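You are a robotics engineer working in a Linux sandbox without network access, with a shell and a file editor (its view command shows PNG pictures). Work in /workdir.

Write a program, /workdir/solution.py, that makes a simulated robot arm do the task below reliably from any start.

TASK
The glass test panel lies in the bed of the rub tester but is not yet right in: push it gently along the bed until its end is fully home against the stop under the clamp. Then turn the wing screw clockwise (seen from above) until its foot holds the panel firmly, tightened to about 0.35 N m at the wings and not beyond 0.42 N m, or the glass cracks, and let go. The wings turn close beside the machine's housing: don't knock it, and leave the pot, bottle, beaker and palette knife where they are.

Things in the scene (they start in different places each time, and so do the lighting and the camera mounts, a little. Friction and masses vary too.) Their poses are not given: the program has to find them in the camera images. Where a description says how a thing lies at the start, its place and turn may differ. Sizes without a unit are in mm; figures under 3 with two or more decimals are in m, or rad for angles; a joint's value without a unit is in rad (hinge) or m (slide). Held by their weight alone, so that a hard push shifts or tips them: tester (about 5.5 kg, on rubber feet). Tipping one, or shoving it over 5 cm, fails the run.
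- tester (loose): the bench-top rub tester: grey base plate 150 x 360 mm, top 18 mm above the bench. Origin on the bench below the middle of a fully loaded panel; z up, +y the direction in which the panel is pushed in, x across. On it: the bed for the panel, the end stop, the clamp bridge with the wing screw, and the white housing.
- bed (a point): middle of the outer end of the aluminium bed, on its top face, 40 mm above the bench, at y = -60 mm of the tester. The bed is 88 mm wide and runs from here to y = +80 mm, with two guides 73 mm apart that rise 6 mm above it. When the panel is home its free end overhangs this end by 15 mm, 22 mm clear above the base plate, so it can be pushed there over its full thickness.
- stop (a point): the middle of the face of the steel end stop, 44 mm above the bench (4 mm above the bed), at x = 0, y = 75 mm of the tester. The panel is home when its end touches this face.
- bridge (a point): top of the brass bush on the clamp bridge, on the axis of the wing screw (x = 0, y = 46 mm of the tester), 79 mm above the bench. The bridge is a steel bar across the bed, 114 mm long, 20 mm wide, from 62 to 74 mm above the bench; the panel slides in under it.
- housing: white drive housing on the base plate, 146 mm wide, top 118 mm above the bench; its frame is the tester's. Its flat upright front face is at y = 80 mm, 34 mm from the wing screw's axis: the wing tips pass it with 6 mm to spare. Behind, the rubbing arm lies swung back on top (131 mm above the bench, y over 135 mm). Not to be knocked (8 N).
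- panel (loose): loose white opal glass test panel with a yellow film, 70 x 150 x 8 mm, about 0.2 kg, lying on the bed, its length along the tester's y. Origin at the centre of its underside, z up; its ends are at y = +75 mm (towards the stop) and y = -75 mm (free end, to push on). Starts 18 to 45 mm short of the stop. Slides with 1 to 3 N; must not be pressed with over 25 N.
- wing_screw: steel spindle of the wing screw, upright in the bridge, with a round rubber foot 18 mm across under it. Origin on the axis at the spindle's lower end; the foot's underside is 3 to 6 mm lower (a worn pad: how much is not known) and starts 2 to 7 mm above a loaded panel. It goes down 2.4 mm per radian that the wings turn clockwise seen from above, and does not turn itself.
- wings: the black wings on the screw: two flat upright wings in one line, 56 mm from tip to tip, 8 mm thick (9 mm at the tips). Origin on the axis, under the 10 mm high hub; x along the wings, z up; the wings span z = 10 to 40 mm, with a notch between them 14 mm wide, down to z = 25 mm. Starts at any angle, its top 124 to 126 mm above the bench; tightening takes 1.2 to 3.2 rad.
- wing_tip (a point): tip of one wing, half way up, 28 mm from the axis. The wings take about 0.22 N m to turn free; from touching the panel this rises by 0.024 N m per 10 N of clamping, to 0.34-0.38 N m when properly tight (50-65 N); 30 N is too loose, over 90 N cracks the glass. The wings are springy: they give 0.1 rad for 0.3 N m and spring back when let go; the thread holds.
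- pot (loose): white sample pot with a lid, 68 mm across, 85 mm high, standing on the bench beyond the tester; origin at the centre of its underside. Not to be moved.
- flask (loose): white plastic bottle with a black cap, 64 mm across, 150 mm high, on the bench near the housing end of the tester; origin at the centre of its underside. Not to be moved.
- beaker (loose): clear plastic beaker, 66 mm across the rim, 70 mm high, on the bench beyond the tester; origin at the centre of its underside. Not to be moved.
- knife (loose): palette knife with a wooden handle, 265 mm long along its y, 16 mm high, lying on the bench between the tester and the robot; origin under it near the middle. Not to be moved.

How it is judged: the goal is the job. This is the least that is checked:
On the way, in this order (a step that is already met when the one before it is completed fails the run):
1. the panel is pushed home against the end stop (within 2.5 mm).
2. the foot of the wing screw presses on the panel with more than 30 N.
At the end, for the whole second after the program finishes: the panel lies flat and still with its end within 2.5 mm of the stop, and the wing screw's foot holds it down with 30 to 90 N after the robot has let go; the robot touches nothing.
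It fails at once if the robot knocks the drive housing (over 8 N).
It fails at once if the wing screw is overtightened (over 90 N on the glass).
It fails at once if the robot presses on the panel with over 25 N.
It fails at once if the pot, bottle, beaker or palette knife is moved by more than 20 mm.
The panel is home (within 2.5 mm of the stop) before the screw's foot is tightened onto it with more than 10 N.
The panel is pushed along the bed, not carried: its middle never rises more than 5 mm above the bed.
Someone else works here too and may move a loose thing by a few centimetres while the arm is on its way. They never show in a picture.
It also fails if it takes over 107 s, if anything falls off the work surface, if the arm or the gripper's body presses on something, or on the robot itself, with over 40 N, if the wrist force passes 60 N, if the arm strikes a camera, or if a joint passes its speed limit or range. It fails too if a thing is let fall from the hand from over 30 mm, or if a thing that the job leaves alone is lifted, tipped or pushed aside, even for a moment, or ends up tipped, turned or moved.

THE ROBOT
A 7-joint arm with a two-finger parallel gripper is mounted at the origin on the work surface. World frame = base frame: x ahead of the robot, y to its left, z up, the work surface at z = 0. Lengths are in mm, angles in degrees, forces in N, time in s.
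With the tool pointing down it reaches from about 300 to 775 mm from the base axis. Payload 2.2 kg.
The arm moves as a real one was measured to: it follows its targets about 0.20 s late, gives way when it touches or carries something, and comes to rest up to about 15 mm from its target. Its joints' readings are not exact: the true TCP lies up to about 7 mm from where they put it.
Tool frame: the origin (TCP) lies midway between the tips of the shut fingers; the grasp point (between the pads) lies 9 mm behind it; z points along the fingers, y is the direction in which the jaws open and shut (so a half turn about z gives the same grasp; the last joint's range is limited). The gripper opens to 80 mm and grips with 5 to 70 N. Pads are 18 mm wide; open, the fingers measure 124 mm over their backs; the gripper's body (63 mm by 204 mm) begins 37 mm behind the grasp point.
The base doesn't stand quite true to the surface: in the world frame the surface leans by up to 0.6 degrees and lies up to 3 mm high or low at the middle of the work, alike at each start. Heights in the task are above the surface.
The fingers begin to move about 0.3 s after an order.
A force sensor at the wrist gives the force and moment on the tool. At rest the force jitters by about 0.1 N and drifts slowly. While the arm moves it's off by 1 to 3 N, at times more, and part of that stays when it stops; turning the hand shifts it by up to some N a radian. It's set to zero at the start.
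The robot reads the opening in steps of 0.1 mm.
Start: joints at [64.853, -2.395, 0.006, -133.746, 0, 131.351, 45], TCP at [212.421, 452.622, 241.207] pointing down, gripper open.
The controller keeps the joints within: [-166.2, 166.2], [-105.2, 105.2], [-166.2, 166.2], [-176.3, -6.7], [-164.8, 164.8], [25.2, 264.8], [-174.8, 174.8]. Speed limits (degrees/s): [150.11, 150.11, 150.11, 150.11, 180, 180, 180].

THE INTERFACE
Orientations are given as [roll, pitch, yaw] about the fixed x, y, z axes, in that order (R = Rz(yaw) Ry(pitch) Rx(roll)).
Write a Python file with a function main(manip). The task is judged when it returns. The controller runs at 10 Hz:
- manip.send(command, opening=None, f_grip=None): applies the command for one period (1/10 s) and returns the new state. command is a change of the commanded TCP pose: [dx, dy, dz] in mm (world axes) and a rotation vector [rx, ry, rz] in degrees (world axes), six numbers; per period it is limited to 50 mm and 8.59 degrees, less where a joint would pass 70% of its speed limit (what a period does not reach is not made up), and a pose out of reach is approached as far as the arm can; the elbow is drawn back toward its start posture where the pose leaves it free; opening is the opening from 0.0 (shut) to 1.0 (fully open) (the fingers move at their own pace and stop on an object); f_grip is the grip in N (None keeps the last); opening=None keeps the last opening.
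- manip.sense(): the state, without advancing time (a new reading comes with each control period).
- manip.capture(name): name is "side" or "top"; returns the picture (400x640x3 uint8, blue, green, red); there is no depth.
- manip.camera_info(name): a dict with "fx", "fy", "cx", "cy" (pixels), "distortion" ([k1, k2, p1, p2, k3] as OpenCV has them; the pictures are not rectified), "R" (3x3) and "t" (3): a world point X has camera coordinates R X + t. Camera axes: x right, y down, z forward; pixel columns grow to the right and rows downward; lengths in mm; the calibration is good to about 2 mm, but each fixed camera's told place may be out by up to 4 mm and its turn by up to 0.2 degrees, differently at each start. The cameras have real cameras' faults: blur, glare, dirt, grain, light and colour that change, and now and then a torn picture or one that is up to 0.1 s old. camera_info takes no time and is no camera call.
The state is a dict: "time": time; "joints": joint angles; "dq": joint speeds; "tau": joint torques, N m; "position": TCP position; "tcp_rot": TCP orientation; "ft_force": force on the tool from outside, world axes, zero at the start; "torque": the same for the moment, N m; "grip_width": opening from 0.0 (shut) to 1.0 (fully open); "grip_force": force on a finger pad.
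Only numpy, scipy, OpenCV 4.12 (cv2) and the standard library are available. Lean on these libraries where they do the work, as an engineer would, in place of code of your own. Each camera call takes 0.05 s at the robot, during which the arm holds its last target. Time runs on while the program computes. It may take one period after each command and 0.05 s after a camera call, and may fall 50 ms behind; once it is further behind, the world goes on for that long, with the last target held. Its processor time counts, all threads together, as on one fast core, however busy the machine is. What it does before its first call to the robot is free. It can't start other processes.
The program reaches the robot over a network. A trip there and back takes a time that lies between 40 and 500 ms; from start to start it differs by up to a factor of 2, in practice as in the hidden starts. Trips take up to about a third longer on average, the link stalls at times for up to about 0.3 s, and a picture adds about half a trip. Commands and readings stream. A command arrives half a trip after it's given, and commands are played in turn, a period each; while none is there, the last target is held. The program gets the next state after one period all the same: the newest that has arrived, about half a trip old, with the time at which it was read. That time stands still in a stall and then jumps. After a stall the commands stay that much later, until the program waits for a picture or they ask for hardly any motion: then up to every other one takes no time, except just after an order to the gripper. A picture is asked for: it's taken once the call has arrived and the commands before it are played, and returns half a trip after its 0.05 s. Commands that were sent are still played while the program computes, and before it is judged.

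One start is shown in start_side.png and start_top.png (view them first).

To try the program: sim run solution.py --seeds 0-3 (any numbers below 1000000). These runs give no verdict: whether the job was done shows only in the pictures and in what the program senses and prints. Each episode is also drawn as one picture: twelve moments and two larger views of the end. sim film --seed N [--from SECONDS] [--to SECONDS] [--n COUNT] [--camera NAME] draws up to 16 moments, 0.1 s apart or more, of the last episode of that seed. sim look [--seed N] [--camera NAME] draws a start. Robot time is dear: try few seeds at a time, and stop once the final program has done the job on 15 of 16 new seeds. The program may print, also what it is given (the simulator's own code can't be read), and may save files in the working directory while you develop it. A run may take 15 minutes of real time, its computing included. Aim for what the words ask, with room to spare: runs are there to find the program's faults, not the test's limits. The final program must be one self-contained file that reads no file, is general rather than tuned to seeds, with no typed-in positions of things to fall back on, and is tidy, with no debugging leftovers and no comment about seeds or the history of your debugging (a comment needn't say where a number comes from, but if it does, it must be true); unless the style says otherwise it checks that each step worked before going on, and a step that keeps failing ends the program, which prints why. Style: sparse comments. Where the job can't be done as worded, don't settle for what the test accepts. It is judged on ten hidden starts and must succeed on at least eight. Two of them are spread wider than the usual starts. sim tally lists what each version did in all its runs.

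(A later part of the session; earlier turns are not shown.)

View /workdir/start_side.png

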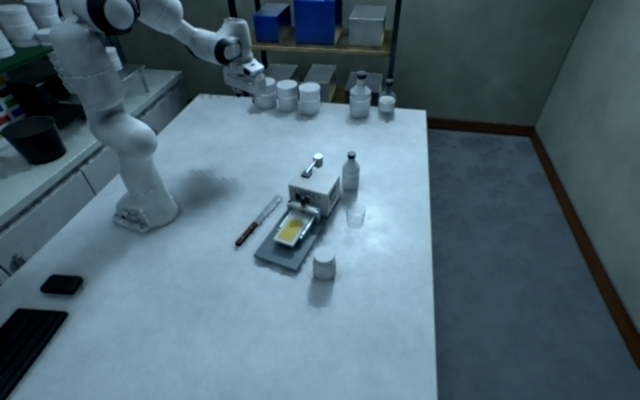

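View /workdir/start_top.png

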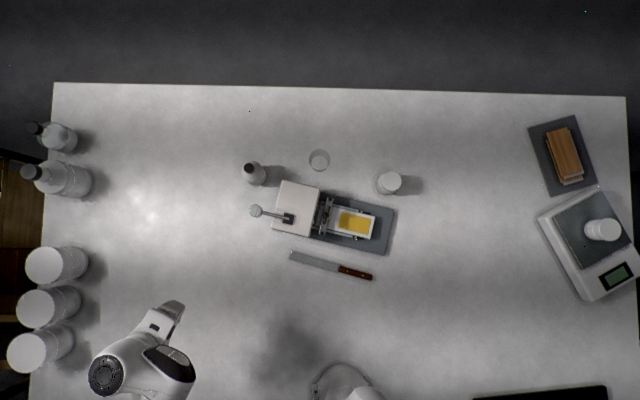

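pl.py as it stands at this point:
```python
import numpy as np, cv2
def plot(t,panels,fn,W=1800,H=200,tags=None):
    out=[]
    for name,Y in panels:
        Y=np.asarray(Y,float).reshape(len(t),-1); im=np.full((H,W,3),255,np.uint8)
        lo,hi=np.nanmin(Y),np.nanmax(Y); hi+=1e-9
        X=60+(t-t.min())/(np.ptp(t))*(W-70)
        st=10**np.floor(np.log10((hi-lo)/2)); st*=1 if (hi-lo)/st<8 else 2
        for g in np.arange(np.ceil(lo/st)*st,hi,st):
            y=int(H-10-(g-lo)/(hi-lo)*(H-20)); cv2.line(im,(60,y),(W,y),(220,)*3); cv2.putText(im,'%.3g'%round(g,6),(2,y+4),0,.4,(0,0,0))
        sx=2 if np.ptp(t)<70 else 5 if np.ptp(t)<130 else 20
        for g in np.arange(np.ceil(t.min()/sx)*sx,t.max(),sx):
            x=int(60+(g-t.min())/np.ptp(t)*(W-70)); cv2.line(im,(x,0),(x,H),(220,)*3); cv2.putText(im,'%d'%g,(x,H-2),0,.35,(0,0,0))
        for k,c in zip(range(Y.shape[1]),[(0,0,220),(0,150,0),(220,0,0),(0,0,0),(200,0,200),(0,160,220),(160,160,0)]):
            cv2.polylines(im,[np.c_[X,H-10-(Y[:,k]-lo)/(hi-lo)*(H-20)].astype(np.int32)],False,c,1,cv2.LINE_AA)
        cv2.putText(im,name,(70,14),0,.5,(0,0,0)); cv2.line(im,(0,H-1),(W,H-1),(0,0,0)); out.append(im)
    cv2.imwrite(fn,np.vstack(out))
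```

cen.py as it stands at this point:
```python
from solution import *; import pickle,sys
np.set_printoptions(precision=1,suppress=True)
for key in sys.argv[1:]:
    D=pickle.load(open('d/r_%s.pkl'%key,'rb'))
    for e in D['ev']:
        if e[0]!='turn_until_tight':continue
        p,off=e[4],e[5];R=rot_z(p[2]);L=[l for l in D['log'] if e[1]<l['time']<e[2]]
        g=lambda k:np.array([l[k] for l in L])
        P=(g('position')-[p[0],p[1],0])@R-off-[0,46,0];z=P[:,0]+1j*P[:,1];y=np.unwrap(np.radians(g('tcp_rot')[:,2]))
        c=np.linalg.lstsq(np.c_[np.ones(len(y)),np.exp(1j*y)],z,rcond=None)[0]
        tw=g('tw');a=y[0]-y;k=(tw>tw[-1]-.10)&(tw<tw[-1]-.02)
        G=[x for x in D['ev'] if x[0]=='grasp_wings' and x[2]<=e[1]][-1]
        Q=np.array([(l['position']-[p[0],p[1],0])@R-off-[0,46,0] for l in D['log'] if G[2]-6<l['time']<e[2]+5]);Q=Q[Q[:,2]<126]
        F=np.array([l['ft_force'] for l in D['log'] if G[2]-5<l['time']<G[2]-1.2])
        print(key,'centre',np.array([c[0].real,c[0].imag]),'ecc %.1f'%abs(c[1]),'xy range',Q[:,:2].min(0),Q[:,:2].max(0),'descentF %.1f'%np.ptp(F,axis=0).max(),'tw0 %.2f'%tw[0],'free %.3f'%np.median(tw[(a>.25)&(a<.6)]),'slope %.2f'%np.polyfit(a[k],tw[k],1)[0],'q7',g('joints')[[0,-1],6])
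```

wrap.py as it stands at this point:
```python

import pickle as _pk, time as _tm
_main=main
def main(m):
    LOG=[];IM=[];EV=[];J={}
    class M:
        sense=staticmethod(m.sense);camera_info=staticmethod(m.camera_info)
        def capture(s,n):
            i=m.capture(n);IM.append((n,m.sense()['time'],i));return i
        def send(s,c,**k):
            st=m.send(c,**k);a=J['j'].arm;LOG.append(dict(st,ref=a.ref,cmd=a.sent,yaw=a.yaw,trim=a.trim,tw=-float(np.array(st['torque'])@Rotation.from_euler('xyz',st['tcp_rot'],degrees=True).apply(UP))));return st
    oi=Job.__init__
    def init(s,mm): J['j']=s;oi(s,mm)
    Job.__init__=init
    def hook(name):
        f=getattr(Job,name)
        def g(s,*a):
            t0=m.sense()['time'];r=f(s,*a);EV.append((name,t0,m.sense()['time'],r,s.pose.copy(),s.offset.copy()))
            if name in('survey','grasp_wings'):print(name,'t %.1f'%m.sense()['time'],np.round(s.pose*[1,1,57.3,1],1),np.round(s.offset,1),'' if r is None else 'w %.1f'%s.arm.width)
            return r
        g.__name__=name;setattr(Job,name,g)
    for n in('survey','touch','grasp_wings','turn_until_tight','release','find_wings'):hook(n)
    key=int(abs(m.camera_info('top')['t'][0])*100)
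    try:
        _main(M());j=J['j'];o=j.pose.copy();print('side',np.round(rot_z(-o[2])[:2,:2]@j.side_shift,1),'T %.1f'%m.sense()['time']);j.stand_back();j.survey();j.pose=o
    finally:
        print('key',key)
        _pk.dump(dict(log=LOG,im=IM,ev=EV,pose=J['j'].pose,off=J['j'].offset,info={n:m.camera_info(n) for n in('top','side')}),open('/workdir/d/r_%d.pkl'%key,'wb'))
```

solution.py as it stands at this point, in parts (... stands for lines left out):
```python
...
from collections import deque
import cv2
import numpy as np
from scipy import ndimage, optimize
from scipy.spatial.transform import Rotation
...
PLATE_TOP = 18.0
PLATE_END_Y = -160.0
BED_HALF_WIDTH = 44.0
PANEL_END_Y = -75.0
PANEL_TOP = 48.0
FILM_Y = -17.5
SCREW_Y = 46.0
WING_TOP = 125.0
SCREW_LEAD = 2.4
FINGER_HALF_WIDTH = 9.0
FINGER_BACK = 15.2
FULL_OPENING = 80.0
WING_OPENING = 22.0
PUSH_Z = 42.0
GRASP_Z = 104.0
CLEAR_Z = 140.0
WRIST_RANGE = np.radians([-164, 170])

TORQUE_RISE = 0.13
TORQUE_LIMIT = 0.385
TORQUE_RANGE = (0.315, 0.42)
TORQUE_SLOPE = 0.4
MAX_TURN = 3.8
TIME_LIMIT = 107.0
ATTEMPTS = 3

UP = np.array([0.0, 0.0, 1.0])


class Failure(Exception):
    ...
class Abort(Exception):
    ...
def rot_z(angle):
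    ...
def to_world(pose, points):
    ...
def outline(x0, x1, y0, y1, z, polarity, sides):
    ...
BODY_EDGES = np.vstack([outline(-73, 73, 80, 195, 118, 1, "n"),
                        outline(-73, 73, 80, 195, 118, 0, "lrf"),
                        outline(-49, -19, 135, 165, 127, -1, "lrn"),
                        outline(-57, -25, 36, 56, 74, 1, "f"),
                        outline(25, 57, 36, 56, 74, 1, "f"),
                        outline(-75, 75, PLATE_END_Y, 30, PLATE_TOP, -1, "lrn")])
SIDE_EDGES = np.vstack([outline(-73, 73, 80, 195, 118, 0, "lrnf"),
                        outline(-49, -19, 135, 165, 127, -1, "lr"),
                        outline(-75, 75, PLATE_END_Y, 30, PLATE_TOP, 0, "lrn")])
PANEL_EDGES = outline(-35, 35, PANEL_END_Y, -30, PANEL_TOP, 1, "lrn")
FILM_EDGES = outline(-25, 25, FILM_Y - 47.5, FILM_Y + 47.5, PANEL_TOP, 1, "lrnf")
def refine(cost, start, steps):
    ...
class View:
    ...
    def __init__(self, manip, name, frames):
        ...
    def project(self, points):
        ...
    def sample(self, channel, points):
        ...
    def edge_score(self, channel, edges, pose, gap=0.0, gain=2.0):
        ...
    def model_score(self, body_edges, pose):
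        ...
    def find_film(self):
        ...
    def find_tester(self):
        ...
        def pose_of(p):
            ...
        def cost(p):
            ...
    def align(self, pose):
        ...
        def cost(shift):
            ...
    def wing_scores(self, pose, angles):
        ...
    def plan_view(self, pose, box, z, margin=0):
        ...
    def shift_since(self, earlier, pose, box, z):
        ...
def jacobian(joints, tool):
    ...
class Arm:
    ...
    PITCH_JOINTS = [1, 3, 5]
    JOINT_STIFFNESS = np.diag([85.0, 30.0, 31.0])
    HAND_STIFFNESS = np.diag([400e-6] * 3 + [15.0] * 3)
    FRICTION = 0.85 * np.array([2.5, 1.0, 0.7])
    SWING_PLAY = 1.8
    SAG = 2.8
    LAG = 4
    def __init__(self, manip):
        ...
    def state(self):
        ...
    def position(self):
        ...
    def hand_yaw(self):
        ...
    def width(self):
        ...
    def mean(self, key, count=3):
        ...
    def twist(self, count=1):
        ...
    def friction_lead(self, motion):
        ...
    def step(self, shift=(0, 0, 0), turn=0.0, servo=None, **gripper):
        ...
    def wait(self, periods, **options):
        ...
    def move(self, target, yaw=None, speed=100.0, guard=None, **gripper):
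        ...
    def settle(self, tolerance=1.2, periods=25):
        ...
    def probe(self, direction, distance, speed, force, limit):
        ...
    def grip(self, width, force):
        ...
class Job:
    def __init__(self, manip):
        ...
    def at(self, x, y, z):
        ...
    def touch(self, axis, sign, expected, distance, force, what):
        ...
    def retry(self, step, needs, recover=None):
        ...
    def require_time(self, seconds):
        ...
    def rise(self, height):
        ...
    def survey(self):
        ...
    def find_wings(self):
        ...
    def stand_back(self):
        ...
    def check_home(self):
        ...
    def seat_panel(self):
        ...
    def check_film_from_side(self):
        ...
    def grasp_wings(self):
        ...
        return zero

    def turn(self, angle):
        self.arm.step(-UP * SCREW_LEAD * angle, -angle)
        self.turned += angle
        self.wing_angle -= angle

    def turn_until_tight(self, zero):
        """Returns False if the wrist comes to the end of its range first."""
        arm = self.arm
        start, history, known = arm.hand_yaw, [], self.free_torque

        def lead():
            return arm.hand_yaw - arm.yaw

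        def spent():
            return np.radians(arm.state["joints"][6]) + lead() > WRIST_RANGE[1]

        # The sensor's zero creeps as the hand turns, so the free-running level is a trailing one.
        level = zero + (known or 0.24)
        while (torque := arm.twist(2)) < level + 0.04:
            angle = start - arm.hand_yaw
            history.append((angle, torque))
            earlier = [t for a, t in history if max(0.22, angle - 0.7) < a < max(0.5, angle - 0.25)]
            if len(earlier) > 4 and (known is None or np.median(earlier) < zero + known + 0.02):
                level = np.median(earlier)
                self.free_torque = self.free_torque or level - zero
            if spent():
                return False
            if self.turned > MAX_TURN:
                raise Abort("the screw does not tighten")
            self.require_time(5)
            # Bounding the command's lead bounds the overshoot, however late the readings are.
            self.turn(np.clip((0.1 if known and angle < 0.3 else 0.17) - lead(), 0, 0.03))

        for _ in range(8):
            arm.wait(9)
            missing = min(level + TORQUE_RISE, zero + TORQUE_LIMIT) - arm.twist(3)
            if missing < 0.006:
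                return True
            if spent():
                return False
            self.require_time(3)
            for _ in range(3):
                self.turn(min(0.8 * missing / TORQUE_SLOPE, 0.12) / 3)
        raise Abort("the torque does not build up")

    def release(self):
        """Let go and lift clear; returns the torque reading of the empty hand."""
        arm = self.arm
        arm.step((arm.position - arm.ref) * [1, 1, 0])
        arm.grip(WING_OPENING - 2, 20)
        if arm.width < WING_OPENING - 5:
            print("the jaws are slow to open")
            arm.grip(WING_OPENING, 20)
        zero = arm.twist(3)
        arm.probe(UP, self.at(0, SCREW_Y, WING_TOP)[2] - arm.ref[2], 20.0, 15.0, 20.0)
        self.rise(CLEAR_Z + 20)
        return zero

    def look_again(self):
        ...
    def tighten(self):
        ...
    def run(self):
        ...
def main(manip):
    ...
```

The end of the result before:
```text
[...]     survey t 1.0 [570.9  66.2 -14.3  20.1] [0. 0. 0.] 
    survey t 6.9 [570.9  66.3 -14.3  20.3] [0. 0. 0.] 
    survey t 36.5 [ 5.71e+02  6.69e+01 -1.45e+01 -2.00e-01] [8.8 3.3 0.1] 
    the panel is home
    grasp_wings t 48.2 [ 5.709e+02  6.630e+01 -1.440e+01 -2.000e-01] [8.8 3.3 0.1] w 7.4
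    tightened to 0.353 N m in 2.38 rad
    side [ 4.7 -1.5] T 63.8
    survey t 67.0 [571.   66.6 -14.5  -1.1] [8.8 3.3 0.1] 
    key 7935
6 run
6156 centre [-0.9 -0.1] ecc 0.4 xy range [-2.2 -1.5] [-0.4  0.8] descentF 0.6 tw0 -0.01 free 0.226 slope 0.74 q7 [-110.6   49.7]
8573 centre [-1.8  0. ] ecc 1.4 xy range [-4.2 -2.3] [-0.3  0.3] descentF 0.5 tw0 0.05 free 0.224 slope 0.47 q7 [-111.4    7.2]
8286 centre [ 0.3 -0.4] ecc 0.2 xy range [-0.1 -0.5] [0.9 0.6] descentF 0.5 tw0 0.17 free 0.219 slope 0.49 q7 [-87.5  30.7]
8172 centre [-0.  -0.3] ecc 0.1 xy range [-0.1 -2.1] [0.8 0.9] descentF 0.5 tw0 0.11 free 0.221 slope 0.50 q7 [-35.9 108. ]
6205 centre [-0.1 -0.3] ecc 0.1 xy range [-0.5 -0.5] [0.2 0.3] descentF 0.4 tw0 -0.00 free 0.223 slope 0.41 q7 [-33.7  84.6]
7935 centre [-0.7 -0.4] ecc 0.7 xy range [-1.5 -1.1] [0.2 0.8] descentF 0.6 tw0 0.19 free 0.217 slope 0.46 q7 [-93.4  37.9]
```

```bash
cd /workdir; cat > tq.py <<'E'
from pl import *; import pickle,sys
P=[]
for key in sys.argv[1:]:
    D=pickle.load(open('d/r_%s.pkl'%key,'rb'));e=[e for e in D['ev'] if e[0]=='turn_until_tight'][-1]
    i=[k for k,l in enumerate(D['log']) if l['time']<=e[2]][-1];L=D['log'][i-55:i+15]
    g=lambda k:np.array([l[k] for l in L]);y=np.unwrap(np.radians(g('tcp_rot')[:,2]));c=g('yaw');c=c-2*np.pi*np.round((c[0]-y[0])/2/np.pi)
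    P.append((key,np.c_[g('tw').clip(.15,1),(.4+(y[55]-y)*.4).clip(.15,1),(.4+(y[55]-c)*.4).clip(.15,1),.3+g('ft_force')[:,2]/100]))
plot(np.arange(70)*.1,P,'a.png',W=1200,H=260)
E
python3 tq.py 6156 8573 8286 8172 6205 7935
```

View /workdir/a.png

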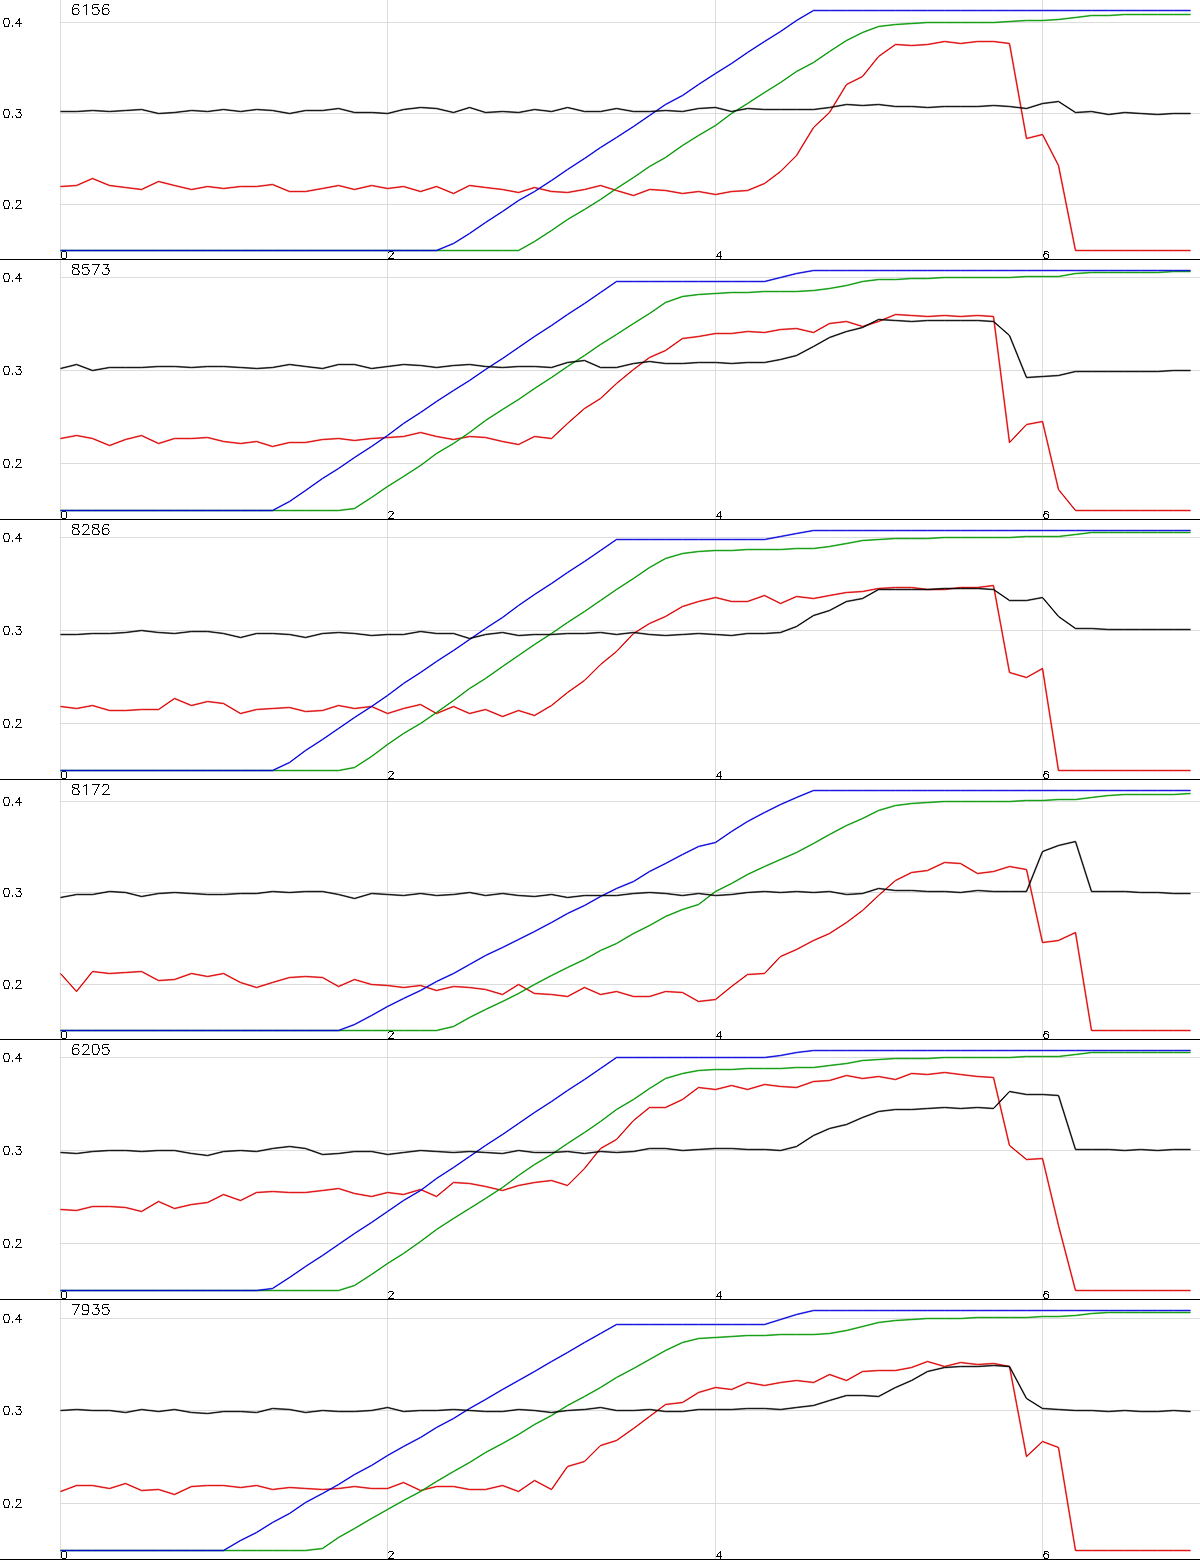

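```bash
cd /workdir; python3 - <<'E'
s=open('solution.py').read()
a=s.index("    def turn_until_tight");b=s.index("    def release")
s=s[:a]+'''    def turn_until_tight(self, zero):
        """Returns False if the wrist comes to the end of its range first."""
        arm = self.arm
        start, history, known = arm.hand_yaw, [], self.free_torque
        level = zero + (known or FREE_TORQUE)
        while True:
            angle, lead, torque = start - arm.hand_yaw, arm.hand_yaw - arm.yaw, arm.twist(2)
            history.append((angle, torque))
            # The sensor's zero creeps as the hand turns, so the free-running level is a trailing one.
            earlier = [t for a, t in history if max(0.22, angle - 0.6) < a < max(0.45, angle - 0.2)]
            if len(earlier) > 4 and torque < level + 0.04:
                level = np.median(earlier)
                self.free_torque = self.free_torque or level - zero
            missing = min(level + TORQUE_RISE, zero + TORQUE_LIMIT) - torque
            tight = missing < 0.006
            if tight or np.radians(arm.state["joints"][6]) + lead > WRIST_RANGE[1]:
                arm.wait(8)
                return tight
            if self.turned > MAX_TURN:
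                raise Abort("the screw does not tighten")
            self.require_time(5)
            # The command never leads by more than the missing torque allows, however late the readings.
            allowed = WRIST_PLAY + min(missing / STEEPEST_RISE, 0.06 if known and angle < 0.2 else 0.11)
            creep = 0.002 if lead < allowed + 0.03 else 0.0
            self.turn(np.clip(allowed - lead, creep, 0.026))

'''+s[b:]
s=s.replace("TORQUE_SLOPE = 0.4\n","STEEPEST_RISE = 1.1  # N m per rad\n").replace("TORQUE_RISE = 0.13","FREE_TORQUE = 0.22\nTORQUE_RISE = 0.133").replace("WRIST_RANGE = np","WRIST_PLAY = 0.022\nWRIST_RANGE = np")
open('solution.py','w').write(s)
E
sed -i 's/^import pickle as _pk/np.set_printoptions(suppress=True)\n&/' wrap.py
cat solution.py wrap.py > dev.py; sim run dev.py --seeds 2,8,9,10,11,12 | grep -v drawn | tee o.txt; K=$(awk '/key/{print $2}' o.txt); python3 cen.py $K; python3 tq.py $K
cat > df.py <<'E'
import pickle,glob,cv2,numpy as np,sys
T=[]
for f in (['d/r_%s.pkl'%k for k in sys.argv[1:]] or sorted(glob.glob('d/r_*'))):
    D=pickle.load(open(f,'rb'));I=[i for n,t,i in D['im'] if n=='top']
    a,b=[cv2.cvtColor(x,6)[70:330,170:490].astype(float) for x in(I[0],I[-1])];a*=150/np.median(a);b*=150/np.median(b)
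    im=np.dstack([a,a,b]).clip(0,255).astype(np.uint8).copy();cv2.putText(im,f[4:-4],(4,16),0,.5,(0,0,0));T.append(im)
while len(T)%4:T.append(T[0]*0)
cv2.imwrite('b.png',cv2.resize(np.vstack([np.hstack(T[i:i+4]) for i in range(0,len(T),4)]),None,fx=1.4,fy=1.4))
E
python3 df.py
```

View /workdir/a.png

View /workdir/b.png

```text
seed 2: ran (72.04 s, 0.49 s of it while the program computed)
  peaks (forces smoothed over 0.04 s; joint_speed as a share of its limit): {'wrist_N': 8.63, 'joint_speed': 0.58}
  printed:
    survey t 0.9 [ 446.5 -121.3  -21.3   25.5] [0. 0. 0.] 
    survey t 7.5 [ 446.5 -121.6  -21.3   25.1] [0. 0. 0.] 
    survey t 36.8 [ 446.5 -121.9  -21.3   -1.4] [-0.2 -2.9 -1.3] 
    the panel is home
    grasp_wings t 48.4 [ 446.5 -121.6  -21.3   -1.4] [-0.2 -2.9 -1.3] w 7.4
    tightened to 0.358 N m in 2.84 rad
    side [ 3.2 -1.3] T 67.5
    survey t 70.6 [ 446.6 -121.8  -21.3   -1. ] [-0.2 -2.9 -1.3] 
    key 6156
seed 8: ran (70.43 s, 0.46 s of it while the program computed)
  peaks (forces smoothed over 0.04 s; joint_speed as a share of its limit): {'wrist_N': 7.57, 'joint_speed': 0.42}
  printed:
    survey t 1.0 [533.4 110.4  15.4  32.9] [0. 0. 0.] 
    survey t 7.1 [532.9 111.2  15.2  33.9] [0. 0. 0.] 
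    survey t 37.3 [532.  109.9  15.9  -1.5] [2.9 0.7 0.4] 
    the panel is home
    grasp_wings t 49.1 [532.9 111.2  15.5  -1.5] [2.9 0.7 0.4] w 7.3
    tightened to 0.359 N m in 2.09 rad
    side [ -2.7 -13. ] T 66.0
    survey t 69.0 [532.  110.4  16.   -1.2] [2.9 0.7 0.4] 
    key 4968
seed 9: ran (67.48 s, 0.48 s of it while the program computed)
  peaks (forces smoothed over 0.04 s; joint_speed as a share of its limit): {'wrist_N': 7.34, 'joint_speed': 0.37}
  printed:
    survey t 0.8 [503.7 -81.7  14.1  20.9] [0. 0. 0.] 
    survey t 7.1 [504.1 -82.   13.9  20. ] [0. 0. 0.] 
    survey t 35.1 [504.3 -82.1  13.9  -0.2] [-2.1 -2.9 -0.3] 
    the panel is home
    grasp_wings t 46.8 [504.1 -82.   13.9  -0.2] [-2.1 -2.9 -0.3] w 7.3
    tightened to 0.351 N m in 2.46 rad
    side [-8.3 -2.3] T 63.2
    survey t 66.0 [504.3 -82.1  13.9  -0.3] [-2.1 -2.9 -0.3] 
    key 9253
seed 10: ran (67.7 s, 0.47 s of it while the program computed)
  peaks (forces smoothed over 0.04 s; joint_speed as a share of its limit): {'wrist_N': 6.5, 'joint_speed': 0.51}
  printed:
    survey t 0.8 [ 646.4 -151.8  -17.4   40.7] [0. 0. 0.] 
    survey t 7.3 [ 646.4 -152.   -17.4   40.5] [0. 0. 0.] 
    survey t 37.0 [ 646.2 -152.   -17.4   -0.6] [ 5.7 -0.5  0.4] 
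    the panel is home
    grasp_wings t 48.6 [ 646.4 -152.   -17.4   -0.6] [ 5.7 -0.5  0.4] w 7.3
    tightened to 0.346 N m in 2.02 rad
    side [-0.6  3.1] T 63.5
    survey t 66.3 [ 646.1 -151.9  -17.4   -0.8] [ 5.7 -0.5  0.4] 
    key 5261
seed 11: ran (70.93 s, 0.42 s of it while the program computed)
  peaks (forces smoothed over 0.04 s; joint_speed as a share of its limit): {'wrist_N': 6.92, 'joint_speed': 0.5}
  printed:
    survey t 0.9 [613.2 -78.7 -23.6  19.4] [0. 0. 0.] 
    survey t 7.2 [613.8 -78.5 -23.4  19.7] [0. 0. 0.] 
    survey t 36.2 [613.6 -78.5 -23.2  -0.2] [8.8 1.9 0.1] 
    the panel is home
    grasp_wings t 47.9 [613.8 -78.5 -23.3  -0.2] [8.8 1.9 0.1] w 7.4
    tightened to 0.347 N m in 2.41 rad
    side [ 6.2 -3.1] T 66.0
    survey t 69.5 [613.  -78.1 -23.5   0.1] [8.8 1.9 0.1] 
    key 9718
seed 12: ran (76.0 s, 0.44 s of it while the program computed)
  peaks (forces smoothed over 0.04 s; joint_speed as a share of its limit): {'wrist_N': 9.68, 'joint_speed': 0.43}
  printed:
    survey t 1.0 [466.7 150.5 -17.   37.5] [0. 0. 0.] 
    survey t 6.5 [467.  150.2 -16.9  37.3] [0. 0. 0.] 
    survey t 38.5 [467.7 150.2 -16.7  -0.4] [ 5.   0.6 -0.7] 
    the panel is home
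    grasp_wings t 50.2 [467.  150.2 -16.8  -0.4] [ 5.   0.6 -0.7] w 7.4
    tightened to 0.361 N m in 2.99 rad
    side [  1.3 -11.5] T 71.4
    survey t 74.6 [467.6 150.3 -16.7  -0.6] [ 5.   0.6 -0.7] 
    key 6926
6 run
6156 centre [-0.9 -0.1] ecc 0.4 xy range [-2.2 -1.5] [-0.4  0.5] descentF 0.6 tw0 -0.01 free 0.226 slope 0.79 q7 [-110.6   48.6]
4968 centre [-0.1 -0.3] ecc 0.3 xy range [-0.5 -0.3] [0.8 1.1] descentF 0.5 tw0 0.09 free 0.249 slope 0.03 q7 [-111.     4.1]
9253 centre [-1.3 -0.2] ecc 0.8 xy range [-3.  -4.8] [-0.3  0.1] descentF 0.4 tw0 0.14 free 0.213 slope 0.70 q7 [-160.7  -24.2]
5261 centre [ 0.2 -0.4] ecc 0.3 xy range [ 0.  -0.4] [1.1 0.1] descentF 0.5 tw0 -0.01 free 0.210 slope 0.52 q7 [-71.3  39.6]
9718 centre [ 0.6 -0.6] ecc 0.6 xy range [ 0.1 -1.9] [2.  0.1] descentF 0.5 tw0 0.06 free 0.217 slope 0.51 q7 [-53.4  80.1]
6926 centre [-0.6 -0.3] ecc 0.8 xy range [-2.2 -1.8] [0.5 0.1] descentF 0.5 tw0 -0.10 free 0.236 slope 0.85 q7 [-124.6   42.4]
```

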